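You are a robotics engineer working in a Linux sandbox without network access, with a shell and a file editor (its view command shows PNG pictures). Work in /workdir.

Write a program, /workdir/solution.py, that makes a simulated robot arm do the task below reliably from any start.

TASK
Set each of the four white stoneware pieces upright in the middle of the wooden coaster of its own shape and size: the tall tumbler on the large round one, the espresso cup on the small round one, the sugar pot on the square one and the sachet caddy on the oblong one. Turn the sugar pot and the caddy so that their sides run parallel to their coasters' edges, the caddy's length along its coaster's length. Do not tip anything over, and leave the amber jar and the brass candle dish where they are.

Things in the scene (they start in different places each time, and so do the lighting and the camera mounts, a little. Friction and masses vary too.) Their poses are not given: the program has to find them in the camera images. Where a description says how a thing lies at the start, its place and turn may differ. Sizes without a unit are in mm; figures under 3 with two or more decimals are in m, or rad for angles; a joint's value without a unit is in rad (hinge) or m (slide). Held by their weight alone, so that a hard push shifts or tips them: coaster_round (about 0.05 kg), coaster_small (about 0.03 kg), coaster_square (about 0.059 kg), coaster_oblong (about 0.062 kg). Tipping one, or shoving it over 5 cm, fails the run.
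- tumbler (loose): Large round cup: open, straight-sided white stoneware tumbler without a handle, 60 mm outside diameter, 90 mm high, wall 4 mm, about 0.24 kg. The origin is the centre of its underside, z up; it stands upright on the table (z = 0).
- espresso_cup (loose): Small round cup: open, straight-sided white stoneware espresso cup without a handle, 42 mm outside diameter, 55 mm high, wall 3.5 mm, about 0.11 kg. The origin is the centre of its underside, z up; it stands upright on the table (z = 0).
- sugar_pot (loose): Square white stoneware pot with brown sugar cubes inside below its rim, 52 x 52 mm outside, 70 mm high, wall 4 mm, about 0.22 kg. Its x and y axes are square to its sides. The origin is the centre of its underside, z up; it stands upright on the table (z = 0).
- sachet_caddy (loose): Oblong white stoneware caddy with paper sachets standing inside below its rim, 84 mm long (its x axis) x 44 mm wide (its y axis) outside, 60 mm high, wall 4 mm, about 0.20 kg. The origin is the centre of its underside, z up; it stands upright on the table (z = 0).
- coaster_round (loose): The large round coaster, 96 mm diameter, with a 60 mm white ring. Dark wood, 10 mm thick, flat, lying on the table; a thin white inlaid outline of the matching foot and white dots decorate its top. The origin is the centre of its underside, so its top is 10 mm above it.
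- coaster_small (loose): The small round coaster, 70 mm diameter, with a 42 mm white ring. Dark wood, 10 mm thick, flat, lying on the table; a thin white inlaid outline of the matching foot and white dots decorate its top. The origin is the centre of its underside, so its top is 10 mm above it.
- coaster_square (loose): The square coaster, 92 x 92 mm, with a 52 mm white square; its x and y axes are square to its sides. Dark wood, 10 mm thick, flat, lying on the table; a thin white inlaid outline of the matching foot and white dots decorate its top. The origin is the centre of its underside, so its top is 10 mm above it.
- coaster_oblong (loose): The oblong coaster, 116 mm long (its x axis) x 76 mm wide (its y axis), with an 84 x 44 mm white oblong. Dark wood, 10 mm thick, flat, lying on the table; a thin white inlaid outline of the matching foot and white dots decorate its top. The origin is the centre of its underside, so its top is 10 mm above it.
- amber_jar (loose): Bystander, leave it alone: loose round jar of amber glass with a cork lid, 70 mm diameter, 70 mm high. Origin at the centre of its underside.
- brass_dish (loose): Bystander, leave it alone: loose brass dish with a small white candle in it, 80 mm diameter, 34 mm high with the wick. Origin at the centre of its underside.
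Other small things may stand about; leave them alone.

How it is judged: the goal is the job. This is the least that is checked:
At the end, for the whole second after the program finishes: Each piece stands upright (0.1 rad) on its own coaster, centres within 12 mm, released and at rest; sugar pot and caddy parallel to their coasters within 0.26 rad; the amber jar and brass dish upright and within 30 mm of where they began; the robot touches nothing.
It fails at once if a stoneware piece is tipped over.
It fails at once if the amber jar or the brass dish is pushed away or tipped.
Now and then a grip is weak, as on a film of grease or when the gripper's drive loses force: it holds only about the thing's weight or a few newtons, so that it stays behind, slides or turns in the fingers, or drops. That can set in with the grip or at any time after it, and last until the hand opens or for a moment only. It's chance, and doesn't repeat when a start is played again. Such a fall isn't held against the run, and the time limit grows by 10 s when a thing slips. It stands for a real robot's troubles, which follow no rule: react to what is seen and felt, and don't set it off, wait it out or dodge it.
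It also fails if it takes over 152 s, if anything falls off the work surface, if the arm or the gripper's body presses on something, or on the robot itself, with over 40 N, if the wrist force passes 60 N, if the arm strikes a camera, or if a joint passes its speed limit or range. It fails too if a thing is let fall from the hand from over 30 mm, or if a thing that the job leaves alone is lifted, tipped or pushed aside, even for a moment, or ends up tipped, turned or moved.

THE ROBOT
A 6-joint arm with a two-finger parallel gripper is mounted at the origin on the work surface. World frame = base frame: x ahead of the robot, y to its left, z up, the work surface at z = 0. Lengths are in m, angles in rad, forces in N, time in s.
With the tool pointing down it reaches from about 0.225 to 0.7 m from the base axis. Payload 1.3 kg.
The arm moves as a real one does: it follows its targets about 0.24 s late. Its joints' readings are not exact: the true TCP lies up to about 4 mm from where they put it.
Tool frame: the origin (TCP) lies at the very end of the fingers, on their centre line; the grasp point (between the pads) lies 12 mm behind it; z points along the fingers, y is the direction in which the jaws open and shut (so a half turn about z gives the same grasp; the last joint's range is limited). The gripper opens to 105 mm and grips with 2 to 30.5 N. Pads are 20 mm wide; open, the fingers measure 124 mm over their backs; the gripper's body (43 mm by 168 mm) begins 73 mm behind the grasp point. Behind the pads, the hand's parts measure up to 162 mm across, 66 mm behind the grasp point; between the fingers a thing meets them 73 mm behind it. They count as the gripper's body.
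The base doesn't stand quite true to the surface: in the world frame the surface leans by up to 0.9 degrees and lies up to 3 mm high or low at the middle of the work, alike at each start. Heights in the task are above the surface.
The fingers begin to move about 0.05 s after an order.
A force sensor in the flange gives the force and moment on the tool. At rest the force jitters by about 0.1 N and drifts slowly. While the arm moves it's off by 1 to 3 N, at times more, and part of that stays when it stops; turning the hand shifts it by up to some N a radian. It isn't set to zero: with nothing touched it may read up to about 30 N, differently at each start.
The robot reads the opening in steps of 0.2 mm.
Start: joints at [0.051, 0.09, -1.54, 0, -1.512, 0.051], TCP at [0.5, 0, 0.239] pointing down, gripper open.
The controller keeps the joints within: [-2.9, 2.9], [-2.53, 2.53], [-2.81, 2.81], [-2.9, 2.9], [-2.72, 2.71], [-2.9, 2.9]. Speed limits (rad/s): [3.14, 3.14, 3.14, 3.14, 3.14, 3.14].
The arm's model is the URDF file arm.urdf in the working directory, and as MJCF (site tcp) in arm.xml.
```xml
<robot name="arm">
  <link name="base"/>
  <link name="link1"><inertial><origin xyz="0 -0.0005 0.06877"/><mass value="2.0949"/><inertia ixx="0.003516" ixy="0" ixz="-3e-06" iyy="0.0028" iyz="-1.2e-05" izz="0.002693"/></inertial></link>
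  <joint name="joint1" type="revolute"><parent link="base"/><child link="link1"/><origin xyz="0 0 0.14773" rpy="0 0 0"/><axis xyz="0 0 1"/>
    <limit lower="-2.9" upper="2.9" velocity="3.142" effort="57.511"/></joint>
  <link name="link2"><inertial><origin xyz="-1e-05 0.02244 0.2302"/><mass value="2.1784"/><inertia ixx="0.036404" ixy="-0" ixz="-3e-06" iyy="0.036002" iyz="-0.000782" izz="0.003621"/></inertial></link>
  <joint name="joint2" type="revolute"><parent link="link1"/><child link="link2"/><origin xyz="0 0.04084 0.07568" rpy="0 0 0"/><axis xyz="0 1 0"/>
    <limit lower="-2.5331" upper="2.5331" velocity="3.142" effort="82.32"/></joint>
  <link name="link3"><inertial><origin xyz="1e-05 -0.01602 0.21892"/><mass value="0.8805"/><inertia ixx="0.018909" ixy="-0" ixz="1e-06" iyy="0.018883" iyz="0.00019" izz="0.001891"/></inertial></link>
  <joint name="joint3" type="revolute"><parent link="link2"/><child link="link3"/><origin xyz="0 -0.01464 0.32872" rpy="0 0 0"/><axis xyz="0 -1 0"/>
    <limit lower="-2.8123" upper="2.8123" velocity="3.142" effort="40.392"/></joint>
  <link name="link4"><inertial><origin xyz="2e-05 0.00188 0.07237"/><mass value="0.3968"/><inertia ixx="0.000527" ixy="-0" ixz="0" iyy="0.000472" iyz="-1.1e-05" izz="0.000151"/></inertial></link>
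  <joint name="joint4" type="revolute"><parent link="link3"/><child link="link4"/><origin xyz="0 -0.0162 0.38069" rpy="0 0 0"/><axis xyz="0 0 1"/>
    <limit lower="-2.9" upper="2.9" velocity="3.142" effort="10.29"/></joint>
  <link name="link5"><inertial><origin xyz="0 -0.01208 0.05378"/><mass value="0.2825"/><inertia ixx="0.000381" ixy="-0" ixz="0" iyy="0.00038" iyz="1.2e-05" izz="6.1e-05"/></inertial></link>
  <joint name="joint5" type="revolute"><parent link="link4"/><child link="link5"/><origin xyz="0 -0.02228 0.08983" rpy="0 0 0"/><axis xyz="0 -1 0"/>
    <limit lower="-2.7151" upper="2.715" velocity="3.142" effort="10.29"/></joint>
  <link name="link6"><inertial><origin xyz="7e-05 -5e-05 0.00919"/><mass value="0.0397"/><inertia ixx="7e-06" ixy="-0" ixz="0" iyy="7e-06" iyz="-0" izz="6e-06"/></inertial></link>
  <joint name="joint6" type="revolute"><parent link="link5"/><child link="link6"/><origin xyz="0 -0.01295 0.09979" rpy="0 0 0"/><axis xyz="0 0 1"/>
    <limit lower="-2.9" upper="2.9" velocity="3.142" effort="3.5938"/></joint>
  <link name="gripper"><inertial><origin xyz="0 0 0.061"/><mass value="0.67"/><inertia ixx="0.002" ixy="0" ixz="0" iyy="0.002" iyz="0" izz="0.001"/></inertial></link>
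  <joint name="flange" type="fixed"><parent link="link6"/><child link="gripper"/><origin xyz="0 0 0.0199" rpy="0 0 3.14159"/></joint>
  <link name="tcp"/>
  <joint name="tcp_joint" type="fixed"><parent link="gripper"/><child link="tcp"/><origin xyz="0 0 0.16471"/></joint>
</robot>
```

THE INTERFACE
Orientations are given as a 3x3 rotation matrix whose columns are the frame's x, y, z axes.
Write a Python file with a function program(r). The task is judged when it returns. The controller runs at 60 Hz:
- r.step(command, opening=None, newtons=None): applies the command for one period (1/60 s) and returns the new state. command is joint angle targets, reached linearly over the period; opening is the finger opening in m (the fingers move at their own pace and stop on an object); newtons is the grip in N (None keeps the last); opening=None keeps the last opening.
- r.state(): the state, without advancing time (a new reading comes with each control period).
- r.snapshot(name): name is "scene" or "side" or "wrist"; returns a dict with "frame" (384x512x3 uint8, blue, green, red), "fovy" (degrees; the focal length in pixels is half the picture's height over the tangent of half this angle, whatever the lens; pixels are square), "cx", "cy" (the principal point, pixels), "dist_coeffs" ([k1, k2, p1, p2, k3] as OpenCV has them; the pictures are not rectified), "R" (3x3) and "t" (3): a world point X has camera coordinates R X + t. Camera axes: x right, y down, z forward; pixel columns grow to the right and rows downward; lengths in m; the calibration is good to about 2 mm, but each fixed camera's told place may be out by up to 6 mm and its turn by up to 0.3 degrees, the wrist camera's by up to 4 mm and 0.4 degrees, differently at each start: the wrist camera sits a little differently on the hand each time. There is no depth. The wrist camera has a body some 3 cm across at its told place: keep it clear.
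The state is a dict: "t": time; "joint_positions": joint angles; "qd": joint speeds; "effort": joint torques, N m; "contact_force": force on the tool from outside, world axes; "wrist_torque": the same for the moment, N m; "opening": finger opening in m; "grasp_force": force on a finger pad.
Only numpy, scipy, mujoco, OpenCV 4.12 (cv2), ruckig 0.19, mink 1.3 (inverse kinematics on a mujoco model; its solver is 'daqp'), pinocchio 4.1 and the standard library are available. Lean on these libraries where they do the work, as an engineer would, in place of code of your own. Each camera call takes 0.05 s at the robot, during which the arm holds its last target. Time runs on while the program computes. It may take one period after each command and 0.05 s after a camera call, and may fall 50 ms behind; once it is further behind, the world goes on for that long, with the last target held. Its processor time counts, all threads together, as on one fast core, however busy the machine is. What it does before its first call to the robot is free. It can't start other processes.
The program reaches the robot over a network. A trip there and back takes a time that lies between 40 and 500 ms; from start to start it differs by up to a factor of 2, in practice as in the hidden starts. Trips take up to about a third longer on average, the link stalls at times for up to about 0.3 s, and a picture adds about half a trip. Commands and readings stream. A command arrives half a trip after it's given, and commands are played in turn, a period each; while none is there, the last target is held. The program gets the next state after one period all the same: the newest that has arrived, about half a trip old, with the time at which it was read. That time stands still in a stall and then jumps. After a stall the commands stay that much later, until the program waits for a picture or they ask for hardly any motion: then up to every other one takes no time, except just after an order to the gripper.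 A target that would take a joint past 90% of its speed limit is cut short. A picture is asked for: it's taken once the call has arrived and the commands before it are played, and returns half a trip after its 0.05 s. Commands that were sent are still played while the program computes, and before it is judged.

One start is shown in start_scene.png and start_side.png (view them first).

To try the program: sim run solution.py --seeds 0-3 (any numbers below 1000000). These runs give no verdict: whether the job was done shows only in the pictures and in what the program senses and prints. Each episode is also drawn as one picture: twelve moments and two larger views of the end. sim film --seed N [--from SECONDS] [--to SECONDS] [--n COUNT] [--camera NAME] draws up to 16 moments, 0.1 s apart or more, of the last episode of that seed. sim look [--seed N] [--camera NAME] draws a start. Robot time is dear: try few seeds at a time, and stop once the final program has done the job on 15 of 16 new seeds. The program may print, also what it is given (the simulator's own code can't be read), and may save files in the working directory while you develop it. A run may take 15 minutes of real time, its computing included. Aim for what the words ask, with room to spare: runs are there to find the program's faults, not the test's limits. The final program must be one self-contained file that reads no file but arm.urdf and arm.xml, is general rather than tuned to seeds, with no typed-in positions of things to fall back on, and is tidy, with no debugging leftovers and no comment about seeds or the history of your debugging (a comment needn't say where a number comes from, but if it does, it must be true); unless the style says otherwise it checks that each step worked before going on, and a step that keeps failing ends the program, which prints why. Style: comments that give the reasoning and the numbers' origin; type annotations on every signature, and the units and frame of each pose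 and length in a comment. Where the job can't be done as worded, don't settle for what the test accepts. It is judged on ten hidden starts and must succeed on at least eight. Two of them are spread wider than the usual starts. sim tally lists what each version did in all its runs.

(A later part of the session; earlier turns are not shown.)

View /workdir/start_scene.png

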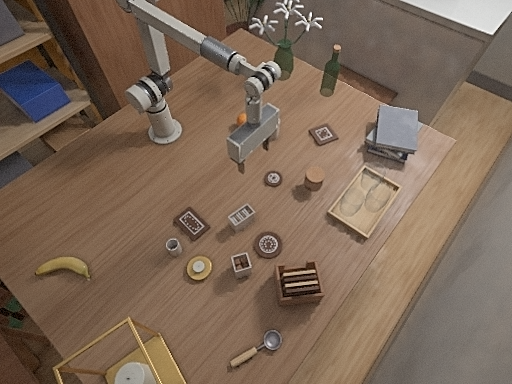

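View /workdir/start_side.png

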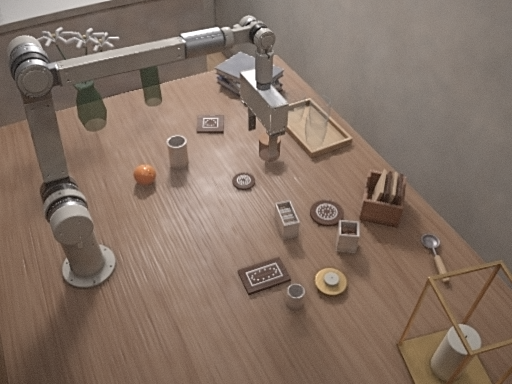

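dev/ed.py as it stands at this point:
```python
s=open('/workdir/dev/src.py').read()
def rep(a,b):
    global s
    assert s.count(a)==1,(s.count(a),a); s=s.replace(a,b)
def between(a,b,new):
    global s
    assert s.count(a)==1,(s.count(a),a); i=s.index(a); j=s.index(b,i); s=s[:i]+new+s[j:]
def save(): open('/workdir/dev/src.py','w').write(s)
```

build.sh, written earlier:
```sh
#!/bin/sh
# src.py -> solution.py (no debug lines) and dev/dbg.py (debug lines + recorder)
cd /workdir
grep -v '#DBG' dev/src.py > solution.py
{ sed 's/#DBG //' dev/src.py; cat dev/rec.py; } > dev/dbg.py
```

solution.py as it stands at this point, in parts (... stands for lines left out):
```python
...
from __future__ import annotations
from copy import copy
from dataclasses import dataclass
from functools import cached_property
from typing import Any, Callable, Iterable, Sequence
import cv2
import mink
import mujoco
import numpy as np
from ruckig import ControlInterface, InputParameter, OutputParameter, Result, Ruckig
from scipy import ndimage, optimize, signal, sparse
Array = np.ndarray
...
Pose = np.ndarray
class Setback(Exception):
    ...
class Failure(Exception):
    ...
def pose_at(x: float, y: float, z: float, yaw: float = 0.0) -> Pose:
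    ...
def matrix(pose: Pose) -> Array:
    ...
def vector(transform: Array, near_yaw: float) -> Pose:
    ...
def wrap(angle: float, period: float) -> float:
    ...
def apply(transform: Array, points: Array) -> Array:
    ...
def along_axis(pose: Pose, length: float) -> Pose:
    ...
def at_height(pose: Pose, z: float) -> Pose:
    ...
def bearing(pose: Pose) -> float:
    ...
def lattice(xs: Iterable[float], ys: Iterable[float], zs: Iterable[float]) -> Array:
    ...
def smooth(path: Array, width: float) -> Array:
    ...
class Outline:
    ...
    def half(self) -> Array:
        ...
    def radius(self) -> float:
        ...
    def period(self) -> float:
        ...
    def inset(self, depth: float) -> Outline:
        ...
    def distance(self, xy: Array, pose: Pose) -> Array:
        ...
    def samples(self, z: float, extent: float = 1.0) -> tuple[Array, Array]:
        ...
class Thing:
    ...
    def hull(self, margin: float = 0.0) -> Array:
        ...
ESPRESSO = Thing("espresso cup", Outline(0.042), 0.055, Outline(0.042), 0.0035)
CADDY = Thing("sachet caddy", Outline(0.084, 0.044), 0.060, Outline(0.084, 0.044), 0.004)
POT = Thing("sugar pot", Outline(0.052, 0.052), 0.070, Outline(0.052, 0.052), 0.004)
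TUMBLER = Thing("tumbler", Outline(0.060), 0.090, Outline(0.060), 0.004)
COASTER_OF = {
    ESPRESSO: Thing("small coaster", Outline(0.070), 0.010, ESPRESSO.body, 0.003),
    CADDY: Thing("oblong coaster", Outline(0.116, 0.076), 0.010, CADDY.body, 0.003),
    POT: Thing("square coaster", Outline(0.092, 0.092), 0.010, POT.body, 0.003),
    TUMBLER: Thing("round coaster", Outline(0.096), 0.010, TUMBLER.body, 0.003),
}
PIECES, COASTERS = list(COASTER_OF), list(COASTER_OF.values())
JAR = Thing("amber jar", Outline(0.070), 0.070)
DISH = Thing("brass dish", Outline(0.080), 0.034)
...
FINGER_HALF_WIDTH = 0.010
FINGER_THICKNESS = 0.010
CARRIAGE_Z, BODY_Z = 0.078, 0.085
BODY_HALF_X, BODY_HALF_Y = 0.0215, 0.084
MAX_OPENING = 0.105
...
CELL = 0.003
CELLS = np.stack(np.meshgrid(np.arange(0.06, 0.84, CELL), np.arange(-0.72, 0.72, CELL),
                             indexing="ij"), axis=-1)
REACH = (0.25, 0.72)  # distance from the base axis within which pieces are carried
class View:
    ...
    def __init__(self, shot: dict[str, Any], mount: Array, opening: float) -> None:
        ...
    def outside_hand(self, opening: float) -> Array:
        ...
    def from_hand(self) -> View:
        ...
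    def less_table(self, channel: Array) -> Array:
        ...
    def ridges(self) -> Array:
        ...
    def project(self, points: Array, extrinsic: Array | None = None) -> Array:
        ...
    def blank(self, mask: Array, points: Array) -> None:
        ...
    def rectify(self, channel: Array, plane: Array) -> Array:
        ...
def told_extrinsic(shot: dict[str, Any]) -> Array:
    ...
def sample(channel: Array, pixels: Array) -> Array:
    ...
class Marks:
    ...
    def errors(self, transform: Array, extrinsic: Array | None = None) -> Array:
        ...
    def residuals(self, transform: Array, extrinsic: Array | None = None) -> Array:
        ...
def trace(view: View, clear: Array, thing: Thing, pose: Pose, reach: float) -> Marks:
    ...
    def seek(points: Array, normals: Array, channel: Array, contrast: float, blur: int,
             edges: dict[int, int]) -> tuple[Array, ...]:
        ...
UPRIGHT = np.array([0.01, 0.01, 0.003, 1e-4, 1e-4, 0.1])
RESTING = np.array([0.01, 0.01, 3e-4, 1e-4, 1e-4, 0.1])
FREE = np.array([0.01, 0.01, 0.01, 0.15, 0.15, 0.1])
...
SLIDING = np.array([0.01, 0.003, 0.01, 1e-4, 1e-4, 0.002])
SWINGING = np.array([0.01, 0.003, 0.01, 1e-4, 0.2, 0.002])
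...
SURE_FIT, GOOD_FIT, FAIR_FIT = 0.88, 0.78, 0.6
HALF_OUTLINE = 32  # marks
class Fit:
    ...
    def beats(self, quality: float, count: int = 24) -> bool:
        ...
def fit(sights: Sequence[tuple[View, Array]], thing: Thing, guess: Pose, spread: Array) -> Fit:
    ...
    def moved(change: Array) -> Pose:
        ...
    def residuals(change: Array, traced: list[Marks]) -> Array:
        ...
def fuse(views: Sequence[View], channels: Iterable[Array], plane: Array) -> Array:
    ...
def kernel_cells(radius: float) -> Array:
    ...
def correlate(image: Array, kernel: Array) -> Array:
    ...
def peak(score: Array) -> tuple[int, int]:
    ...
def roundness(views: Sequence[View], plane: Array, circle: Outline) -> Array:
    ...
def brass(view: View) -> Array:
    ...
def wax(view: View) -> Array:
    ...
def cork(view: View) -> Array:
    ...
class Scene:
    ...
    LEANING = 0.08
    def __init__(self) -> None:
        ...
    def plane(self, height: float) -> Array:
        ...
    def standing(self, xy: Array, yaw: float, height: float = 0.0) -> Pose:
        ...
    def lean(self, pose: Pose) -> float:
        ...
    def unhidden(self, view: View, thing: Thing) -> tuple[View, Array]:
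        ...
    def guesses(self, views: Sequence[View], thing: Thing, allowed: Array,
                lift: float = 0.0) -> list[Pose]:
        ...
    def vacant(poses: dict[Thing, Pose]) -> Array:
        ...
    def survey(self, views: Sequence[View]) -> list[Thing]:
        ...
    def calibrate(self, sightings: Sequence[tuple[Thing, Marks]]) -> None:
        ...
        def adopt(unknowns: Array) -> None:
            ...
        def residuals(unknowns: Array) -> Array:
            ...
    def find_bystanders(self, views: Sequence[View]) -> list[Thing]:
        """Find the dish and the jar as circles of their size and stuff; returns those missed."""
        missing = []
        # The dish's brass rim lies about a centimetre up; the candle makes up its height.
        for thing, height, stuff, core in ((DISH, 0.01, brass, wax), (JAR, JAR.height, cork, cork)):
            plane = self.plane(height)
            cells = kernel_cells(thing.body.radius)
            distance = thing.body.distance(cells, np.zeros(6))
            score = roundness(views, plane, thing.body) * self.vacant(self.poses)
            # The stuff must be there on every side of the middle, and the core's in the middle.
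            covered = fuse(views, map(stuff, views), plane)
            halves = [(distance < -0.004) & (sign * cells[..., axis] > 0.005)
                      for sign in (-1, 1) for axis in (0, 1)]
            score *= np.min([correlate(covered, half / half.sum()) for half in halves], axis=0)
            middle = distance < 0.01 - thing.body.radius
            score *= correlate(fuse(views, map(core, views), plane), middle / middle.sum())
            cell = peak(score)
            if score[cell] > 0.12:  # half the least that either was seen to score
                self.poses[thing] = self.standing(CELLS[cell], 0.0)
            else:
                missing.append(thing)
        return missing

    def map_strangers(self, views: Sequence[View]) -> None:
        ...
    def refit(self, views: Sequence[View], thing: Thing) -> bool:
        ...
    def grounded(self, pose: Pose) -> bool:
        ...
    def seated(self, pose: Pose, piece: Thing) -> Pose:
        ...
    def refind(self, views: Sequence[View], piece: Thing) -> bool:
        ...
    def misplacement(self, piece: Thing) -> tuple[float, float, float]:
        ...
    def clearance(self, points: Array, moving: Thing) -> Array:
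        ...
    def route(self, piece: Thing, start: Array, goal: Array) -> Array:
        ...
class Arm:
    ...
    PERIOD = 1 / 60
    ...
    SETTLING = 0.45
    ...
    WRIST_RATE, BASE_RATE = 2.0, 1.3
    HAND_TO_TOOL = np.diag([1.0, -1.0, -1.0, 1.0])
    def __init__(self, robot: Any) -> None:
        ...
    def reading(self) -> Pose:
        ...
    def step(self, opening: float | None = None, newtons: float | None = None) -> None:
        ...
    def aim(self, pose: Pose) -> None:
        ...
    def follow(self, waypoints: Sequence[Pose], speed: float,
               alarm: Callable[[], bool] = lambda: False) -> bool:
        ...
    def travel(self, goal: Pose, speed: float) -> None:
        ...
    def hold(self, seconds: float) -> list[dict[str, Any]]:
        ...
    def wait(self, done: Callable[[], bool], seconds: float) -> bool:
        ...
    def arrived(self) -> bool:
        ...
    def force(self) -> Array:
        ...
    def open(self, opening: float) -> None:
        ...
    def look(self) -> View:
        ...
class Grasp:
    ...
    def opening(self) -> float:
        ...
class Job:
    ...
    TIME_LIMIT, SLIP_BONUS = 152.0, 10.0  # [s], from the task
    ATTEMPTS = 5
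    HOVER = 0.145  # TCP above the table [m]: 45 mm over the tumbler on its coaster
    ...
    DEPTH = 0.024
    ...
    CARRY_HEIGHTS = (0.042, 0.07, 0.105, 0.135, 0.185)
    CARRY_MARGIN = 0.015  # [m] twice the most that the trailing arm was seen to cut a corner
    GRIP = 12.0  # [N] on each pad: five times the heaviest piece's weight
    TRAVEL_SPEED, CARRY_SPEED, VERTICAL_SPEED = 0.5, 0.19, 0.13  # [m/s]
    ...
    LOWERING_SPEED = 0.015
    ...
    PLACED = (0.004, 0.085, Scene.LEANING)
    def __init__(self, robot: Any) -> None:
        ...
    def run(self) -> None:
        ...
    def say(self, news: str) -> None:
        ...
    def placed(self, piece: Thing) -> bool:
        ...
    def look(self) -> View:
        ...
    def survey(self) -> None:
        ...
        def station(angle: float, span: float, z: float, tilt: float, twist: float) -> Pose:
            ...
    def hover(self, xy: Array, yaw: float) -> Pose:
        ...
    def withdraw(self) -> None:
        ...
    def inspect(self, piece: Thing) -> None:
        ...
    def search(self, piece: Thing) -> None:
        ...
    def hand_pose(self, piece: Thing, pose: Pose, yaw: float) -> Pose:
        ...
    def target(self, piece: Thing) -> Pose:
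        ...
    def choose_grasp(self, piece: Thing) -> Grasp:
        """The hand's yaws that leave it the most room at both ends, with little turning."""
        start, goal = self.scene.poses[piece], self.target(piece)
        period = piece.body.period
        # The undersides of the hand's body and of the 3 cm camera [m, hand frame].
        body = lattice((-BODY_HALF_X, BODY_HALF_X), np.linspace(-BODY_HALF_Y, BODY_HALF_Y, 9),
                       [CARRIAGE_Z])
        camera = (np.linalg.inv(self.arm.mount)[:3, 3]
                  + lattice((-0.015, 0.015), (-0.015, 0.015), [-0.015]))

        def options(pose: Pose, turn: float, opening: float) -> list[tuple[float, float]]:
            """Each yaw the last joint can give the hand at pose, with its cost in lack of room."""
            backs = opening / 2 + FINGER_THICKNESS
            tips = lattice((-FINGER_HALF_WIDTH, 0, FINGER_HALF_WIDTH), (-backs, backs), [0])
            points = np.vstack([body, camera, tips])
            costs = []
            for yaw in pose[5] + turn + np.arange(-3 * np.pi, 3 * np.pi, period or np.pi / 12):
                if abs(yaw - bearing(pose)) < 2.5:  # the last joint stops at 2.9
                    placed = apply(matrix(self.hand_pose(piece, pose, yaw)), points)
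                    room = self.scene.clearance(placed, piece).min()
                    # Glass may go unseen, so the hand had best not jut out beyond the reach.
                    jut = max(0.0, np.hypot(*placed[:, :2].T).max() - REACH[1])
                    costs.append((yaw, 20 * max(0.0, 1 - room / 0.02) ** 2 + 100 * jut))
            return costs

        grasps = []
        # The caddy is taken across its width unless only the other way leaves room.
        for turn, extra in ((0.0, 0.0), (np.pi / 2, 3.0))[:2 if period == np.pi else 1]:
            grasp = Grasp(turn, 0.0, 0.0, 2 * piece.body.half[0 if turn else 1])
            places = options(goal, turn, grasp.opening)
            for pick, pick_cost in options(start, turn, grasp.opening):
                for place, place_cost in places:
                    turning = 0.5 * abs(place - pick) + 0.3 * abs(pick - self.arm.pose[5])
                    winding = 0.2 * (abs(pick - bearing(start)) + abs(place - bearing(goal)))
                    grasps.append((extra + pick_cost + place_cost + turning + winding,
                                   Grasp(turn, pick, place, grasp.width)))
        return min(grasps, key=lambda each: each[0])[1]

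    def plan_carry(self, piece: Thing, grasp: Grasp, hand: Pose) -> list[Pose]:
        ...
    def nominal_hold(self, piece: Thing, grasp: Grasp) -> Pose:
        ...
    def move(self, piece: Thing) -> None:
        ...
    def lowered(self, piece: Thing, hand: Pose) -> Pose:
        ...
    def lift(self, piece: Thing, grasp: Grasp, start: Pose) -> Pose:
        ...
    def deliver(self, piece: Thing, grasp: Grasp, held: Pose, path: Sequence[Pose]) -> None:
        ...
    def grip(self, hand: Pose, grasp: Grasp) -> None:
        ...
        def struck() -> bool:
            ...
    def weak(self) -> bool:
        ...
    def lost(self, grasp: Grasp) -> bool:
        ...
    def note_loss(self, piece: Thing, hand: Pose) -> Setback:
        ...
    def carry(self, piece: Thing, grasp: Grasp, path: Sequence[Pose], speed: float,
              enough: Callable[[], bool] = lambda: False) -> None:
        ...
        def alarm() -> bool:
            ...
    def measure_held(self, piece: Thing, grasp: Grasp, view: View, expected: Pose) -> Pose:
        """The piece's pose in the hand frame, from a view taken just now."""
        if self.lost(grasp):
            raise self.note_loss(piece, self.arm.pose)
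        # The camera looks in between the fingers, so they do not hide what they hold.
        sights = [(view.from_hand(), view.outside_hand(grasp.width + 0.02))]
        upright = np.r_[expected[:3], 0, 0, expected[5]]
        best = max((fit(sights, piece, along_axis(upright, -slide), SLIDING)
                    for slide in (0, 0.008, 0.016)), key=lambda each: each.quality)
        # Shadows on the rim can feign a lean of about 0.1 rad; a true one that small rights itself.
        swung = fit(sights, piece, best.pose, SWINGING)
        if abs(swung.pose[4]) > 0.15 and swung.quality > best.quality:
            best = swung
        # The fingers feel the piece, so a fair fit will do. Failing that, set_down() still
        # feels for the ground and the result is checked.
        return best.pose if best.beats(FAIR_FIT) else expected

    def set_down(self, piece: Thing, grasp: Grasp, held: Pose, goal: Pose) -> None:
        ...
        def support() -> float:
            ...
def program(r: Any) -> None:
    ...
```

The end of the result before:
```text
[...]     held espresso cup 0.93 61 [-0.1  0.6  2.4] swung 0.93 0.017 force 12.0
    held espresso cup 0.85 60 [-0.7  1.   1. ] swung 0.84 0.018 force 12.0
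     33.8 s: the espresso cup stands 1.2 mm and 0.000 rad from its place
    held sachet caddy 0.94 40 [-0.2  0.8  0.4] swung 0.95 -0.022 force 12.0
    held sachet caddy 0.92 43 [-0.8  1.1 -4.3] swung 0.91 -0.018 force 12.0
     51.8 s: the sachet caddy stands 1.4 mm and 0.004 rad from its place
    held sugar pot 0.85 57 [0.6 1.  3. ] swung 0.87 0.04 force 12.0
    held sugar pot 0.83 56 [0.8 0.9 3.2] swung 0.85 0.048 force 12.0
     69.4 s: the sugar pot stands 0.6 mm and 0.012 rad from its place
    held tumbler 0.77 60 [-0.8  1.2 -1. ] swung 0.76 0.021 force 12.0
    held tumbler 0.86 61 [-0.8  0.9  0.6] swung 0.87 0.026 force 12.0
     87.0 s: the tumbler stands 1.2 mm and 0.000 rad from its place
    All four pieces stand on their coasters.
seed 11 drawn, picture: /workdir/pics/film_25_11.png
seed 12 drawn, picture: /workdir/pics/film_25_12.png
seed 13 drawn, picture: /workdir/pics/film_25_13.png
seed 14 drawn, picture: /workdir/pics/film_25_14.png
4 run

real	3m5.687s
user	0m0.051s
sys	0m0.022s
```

```bash
cd /workdir; python - <<'E'
import sys; sys.path.insert(0,'dev')
from ed import *
rep("if score[cell] > 0.12:  # half the least that either was seen to score","if score[cell] > 0.08:  # a third of the least that either was seen to score")
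save()
E
sh dev/build.sh; { sed -e 's/#DBG //' -e 's/(np.pi \/ 2, 3.0)/(np.pi \/ 2, -30.0)/' dev/src.py; cat <<'E'
_survey=Scene.survey
def survey(self,views):
    m=_survey(self,views); print('survey',len(views),m)
    return [JAR] if len(views)==8 else m
Scene.survey=survey
_Job=Job
class Job(_Job):
    once=True
    def plan_carry(self,piece,grasp,hand):
        self.CARRY_MARGIN=0.2 if piece is ESPRESSO else 0.015
        return super().plan_carry(piece,grasp,hand)
    def lift(self,piece,grasp,start):
        if piece is POT and self.once:
            self.once=False; self.weak=lambda:True
        try: return super().lift(piece,grasp,start)
        finally: self.__dict__.pop('weak',None)
E
cat dev/rec.py; } > dev/inj3.py; sim run dev/inj3.py --seeds 15
```

```text
seed 15: ran (124.37 s, 2.7 s of it while the program computed)
  peaks (forces smoothed over 0.04 s; joint_speed as a share of its limit): {'wrist_N': 5.92, 'joint_speed': 0.63}
  printed:
    data/r218920ebc.pkl
    brass dish [0.573 0.324] 0.41320620820134873 0.01 [0.228 0.246]
    amber jar [0.456 0.297] 0.3673938413156394 0.03 [0.771 0.114]
    survey 8 []
    brass dish [0.576 0.324] 0.443145526999518 0.02 [0.168 0.585]
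    amber jar [0.456 0.297] 0.3694320927382202 0.03 [0.411 0.246]
    survey 17 []
      trial espresso cup 0.98 64 [ -0.3  -1.3  -0.7  -8.6 -10.6   0. ]
      refit espresso cup 0.98 64 [-0.8 -1.  -0.1  0.1]
    held espresso cup 0.81 58 [-0.1  1.6  1.1] swung 0.8 0.054 force 12.0
    held espresso cup 0.97 58 [-0.4  1.   1.3] swung 0.96 -0.021 force 12.0
      refit small coaster 0.98 32 [-2.3 -2.5 -0.   0.9]
      support -0.05 1.0 53.65
      support 5.46 -0.2 54.9083
      trial espresso cup 0.98 64 [ 1.5  1.5 -0.3  8.8 -0.8  0. ]
      refit espresso cup 0.98 64 [ 1.4  0.9 -0.  -0.3]
      refit small coaster 0.95 44 [ 1.3  1.4 -0.   0.2]
     57.6 s: the espresso cup stands 0.4 mm and 0.000 rad from its place
      trial sachet caddy 0.99 64 [-0.1 -1.5  1.8 -0.4  2.8  1. ]
      refit sachet caddy 0.95 64 [-0.5 -1.2  0.2  0.3]
    held sachet caddy 0.8 54 [-0.1  1.2 -0.2] swung 0.9 0.053 force 12.0
    held sachet caddy 0.93 52 [1.2 1.  2. ] swung 0.94 0.019 force 12.0
      refit oblong coaster 0.98 45 [-0.3  0.1  0.  -1.9]
      support 5.8 1.0 71.2417
      trial sachet caddy 0.98 64 [ 0.8 -0.5  2.5 -6.7  5.2 -0.4]
      refit sachet caddy 0.91 64 [ 0.4 -0.3  0.3  0.5]
      refit oblong coaster 0.99 37 [ 0.1 -0.2  0.   5.5]
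     73.7 s: the sachet caddy stands 0.3 mm and 0.005 rad from its place
      trial sugar pot 0.98 64 [  0.6  -0.9   2.  -21.6  -7.1   1.6]
      refit sugar pot 0.95 64 [-0.5  0.5  0.2 -0.7]
    held sugar pot 0.81 56 [1.3 1.  2.1] swung 0.83 0.04 force 12.0
      support 5.87 1.0 84.8917
     85.5 s: the sugar pot was held weakly and put back
    refind sugar pot 0.98 105 [ 0.403 -0.281  0.004 -0.009  0.007  0.395]
      refit square coaster 0.93 107 [0.6 0.  0.1 0.7]
     89.6 s: the sugar pot stands 136.8 mm and 0.134 rad from its place
      trial sugar pot 0.99 64 [  0.7  -0.6   2.  -11.7 -11.2   2.9]
      refit sugar pot 0.96 64 [-0.8  0.1  0.1  0.9]
    held sugar pot 0.81 56 [1.1 1.  2.3] swung 0.82 -0.019 force 12.0
    held sugar pot 0.83 56 [1.  0.9 2.2] swung 0.79 0.152 force 12.0
      refit square coaster 0.99 48 [-1.2  0.4 -0.  -0.5]
      support 5.69 1.0 102.25
      trial sugar pot 0.99 64 [  3.5  -1.6   3.1 -11.9 -36.9   4.3]
      refit sugar pot 0.95 64 [-0.1 -0.8  0.  -1. ]
      refit square coaster 0.99 49 [ 0.2 -0.  -0.  -8.9]
    104.6 s: the sugar pot stands 0.8 mm and 0.008 rad from its place
      trial tumbler 0.98 64 [ 1.1 -0.1  0.9 -8.3 -8.4 -0. ]
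      refit tumbler 0.97 64 [ 0.1  0.5  0.1 -1.6]
    held tumbler 0.87 58 [-0.1  1.4  0.4] swung 0.9 0.022 force 12.0
    held tumbler 0.77 59 [-0.2  0.9 -0.1] swung 0.77 0.02 force 12.0
      refit round coaster 0.97 59 [-2.8  0.9 -0.  -1. ]
      support 0.17 1.0 118.525
      support 1.24 -0.2 119.5333
      support 5.78 -1.4 120.4667
      trial tumbler 0.97 64 [ 2.   1.   1.9 12.3 -9.3  0. ]
      refit tumbler 0.94 64 [ 1.3 -0.7  0.2  0.4]
      refit round coaster 0.99 40 [ 0.5 -0.8 -0.   0. ]
    122.7 s: the tumbler stands 0.7 mm and 0.000 rad from its place
    All four pieces stand on their coasters.
seed 15 drawn, picture: /workdir/pics/film_26_15.png
1 run
```

```bash
cd /workdir; python - <<'E'
import sys; sys.path.insert(0,'dev')
from ed import *
rep("# Shadows on the rim can feign a lean of about 0.1 rad; a true one that small rights itself.","# Shadows on the rim can feign a lean of 0.15 rad; a true one that small rights itself.")
rep("swung.quality > best.quality:","swung.quality > best.quality + 0.05:")
save()
E
sh dev/build.sh; grep -n -i -E 'dbg|seed|debug' solution.py; python - <<'E'
import ast
t=ast.parse(open('/workdir/solution.py').read())
print([n.name for n in ast.walk(t) if isinstance(n,ast.FunctionDef) and (n.returns is None or any(a.annotation is None and a.arg!='self' for a in n.args.args))])
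E
sim run solution.py --seeds 100-107
```

```text
[]
seed 100: ran (80.01 s, 0.65 s of it while the program computed)
  peaks (forces smoothed over 0.04 s; joint_speed as a share of its limit): {'wrist_N': 6.39, 'joint_speed': 0.62}
  printed:
     31.3 s: the espresso cup stands 2.4 mm and 0.000 rad from its place
     47.1 s: the sachet caddy stands 1.1 mm and 0.016 rad from its place
     61.5 s: the sugar pot stands 0.6 mm and 0.013 rad from its place
     78.5 s: the tumbler stands 0.8 mm and 0.000 rad from its place
    All four pieces stand on their coasters.
seed 101: ran (89.58 s, 0.72 s of it while the program computed)
  peaks (forces smoothed over 0.04 s; joint_speed as a share of its limit): {'wrist_N': 6.02, 'joint_speed': 0.61}
  printed:
     33.3 s: the espresso cup stands 0.3 mm and 0.000 rad from its place
     47.6 s: the sachet caddy stands 0.5 mm and 0.006 rad from its place
     61.7 s: the sugar pot stands 0.7 mm and 0.004 rad from its place
     67.9 s: the tumbler slipped out of the fingers
     71.4 s: the tumbler stands 727.8 mm and 0.000 rad from its place
     88.1 s: the tumbler stands 0.6 mm and 0.000 rad from its place
    All four pieces stand on their coasters.
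seed 102: ran (85.62 s, 0.71 s of it while the program computed)
  peaks (forces smoothed over 0.04 s; joint_speed as a share of its limit): {'wrist_N': 5.74, 'joint_speed': 0.63}
  printed:
     31.6 s: the espresso cup stands 0.5 mm and 0.000 rad from its place
     50.1 s: the sachet caddy stands 0.7 mm and 0.001 rad from its place
     67.2 s: the sugar pot stands 0.7 mm and 0.006 rad from its place
     84.0 s: the tumbler stands 0.7 mm and 0.000 rad from its place
    All four pieces stand on their coasters.
seed 103: ran (84.95 s, 0.77 s of it while the program computed)
  peaks (forces smoothed over 0.04 s; joint_speed as a share of its limit): {'wrist_N': 5.63, 'joint_speed': 0.64}
  printed:
     32.5 s: the espresso cup stands 0.6 mm and 0.000 rad from its place
     50.5 s: the sachet caddy stands 0.9 mm and 0.003 rad from its place
     66.8 s: the sugar pot stands 0.3 mm and 0.005 rad from its place
     83.3 s: the tumbler stands 1.4 mm and 0.000 rad from its place
    All four pieces stand on their coasters.
seed 104: ran (81.83 s, 0.92 s of it while the program computed)
  peaks (forces smoothed over 0.04 s; joint_speed as a share of its limit): {'wrist_N': 7.82, 'joint_speed': 0.61}
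  printed:
     30.9 s: the espresso cup stands 2.0 mm and 0.000 rad from its place
     46.8 s: the sachet caddy stands 0.5 mm and 0.002 rad from its place
     61.9 s: the sugar pot stands 0.6 mm and 0.017 rad from its place
     80.2 s: the tumbler stands 0.5 mm and 0.000 rad from its place
    All four pieces stand on their coasters.
seed 105: ran (106.41 s, 0.88 s of it while the program computed)
  peaks (forces smoothed over 0.04 s; joint_speed as a share of its limit): {'wrist_N': 5.89, 'joint_speed': 0.61}
  printed:
     21.3 s: the espresso cup slipped out of the fingers
     25.2 s: the espresso cup stands 245.7 mm and 0.000 rad from its place
     40.7 s: the espresso cup stands 1.5 mm and 0.000 rad from its place
     60.2 s: the sachet caddy stands 1.1 mm and 0.003 rad from its place
     75.8 s: the sugar pot stands 0.3 mm and 0.009 rad from its place
     83.2 s: the tumbler slipped out of the fingers
     87.0 s: the tumbler stands 726.2 mm and 0.000 rad from its place
    104.8 s: the tumbler stands 1.5 mm and 0.000 rad from its place
    All four pieces stand on their coasters.
seed 106: ran (87.83 s, 0.8 s of it while the program computed)
  peaks (forces smoothed over 0.04 s; joint_speed as a share of its limit): {'wrist_N': 5.98, 'joint_speed': 0.64}
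  printed:
     34.7 s: the espresso cup stands 1.4 mm and 0.000 rad from its place
     51.1 s: the sachet caddy stands 1.4 mm and 0.004 rad from its place
     69.5 s: the sugar pot stands 1.4 mm and 0.017 rad from its place
     86.3 s: the tumbler stands 0.8 mm and 0.000 rad from its place
    All four pieces stand on their coasters.
seed 107: ran (90.07 s, 1.02 s of it while the program computed)
  peaks (forces smoothed over 0.04 s; joint_speed as a share of its limit): {'wrist_N': 6.13, 'joint_speed': 0.6}
  printed:
     32.7 s: the espresso cup stands 1.2 mm and 0.000 rad from its place
     38.8 s: the sachet caddy slipped out of the fingers
     42.6 s: the sachet caddy stands 302.3 mm and 0.032 rad from its place
     57.3 s: the sachet caddy stands 0.8 mm and 0.008 rad from its place
     73.8 s: the sugar pot stands 0.9 mm and 0.009 rad from its place
     88.6 s: the tumbler stands 0.6 mm and 0.000 rad from its place
    All four pieces stand on their coasters.
seed 100 drawn, picture: /workdir/pics/film_34_100.png
seed 101 drawn, picture: /workdir/pics/film_34_101.png
seed 102 drawn, picture: /workdir/pics/film_34_102.png
seed 103 drawn, picture: /workdir/pics/film_34_103.png
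seed 104 drawn, picture: /workdir/pics/film_34_104.png
seed 105 drawn, picture: /workdir/pics/film_34_105.png
seed 106 drawn, picture: /workdir/pics/film_34_106.png
seed 107 drawn, picture: /workdir/pics/film_34_107.png
8 run
```

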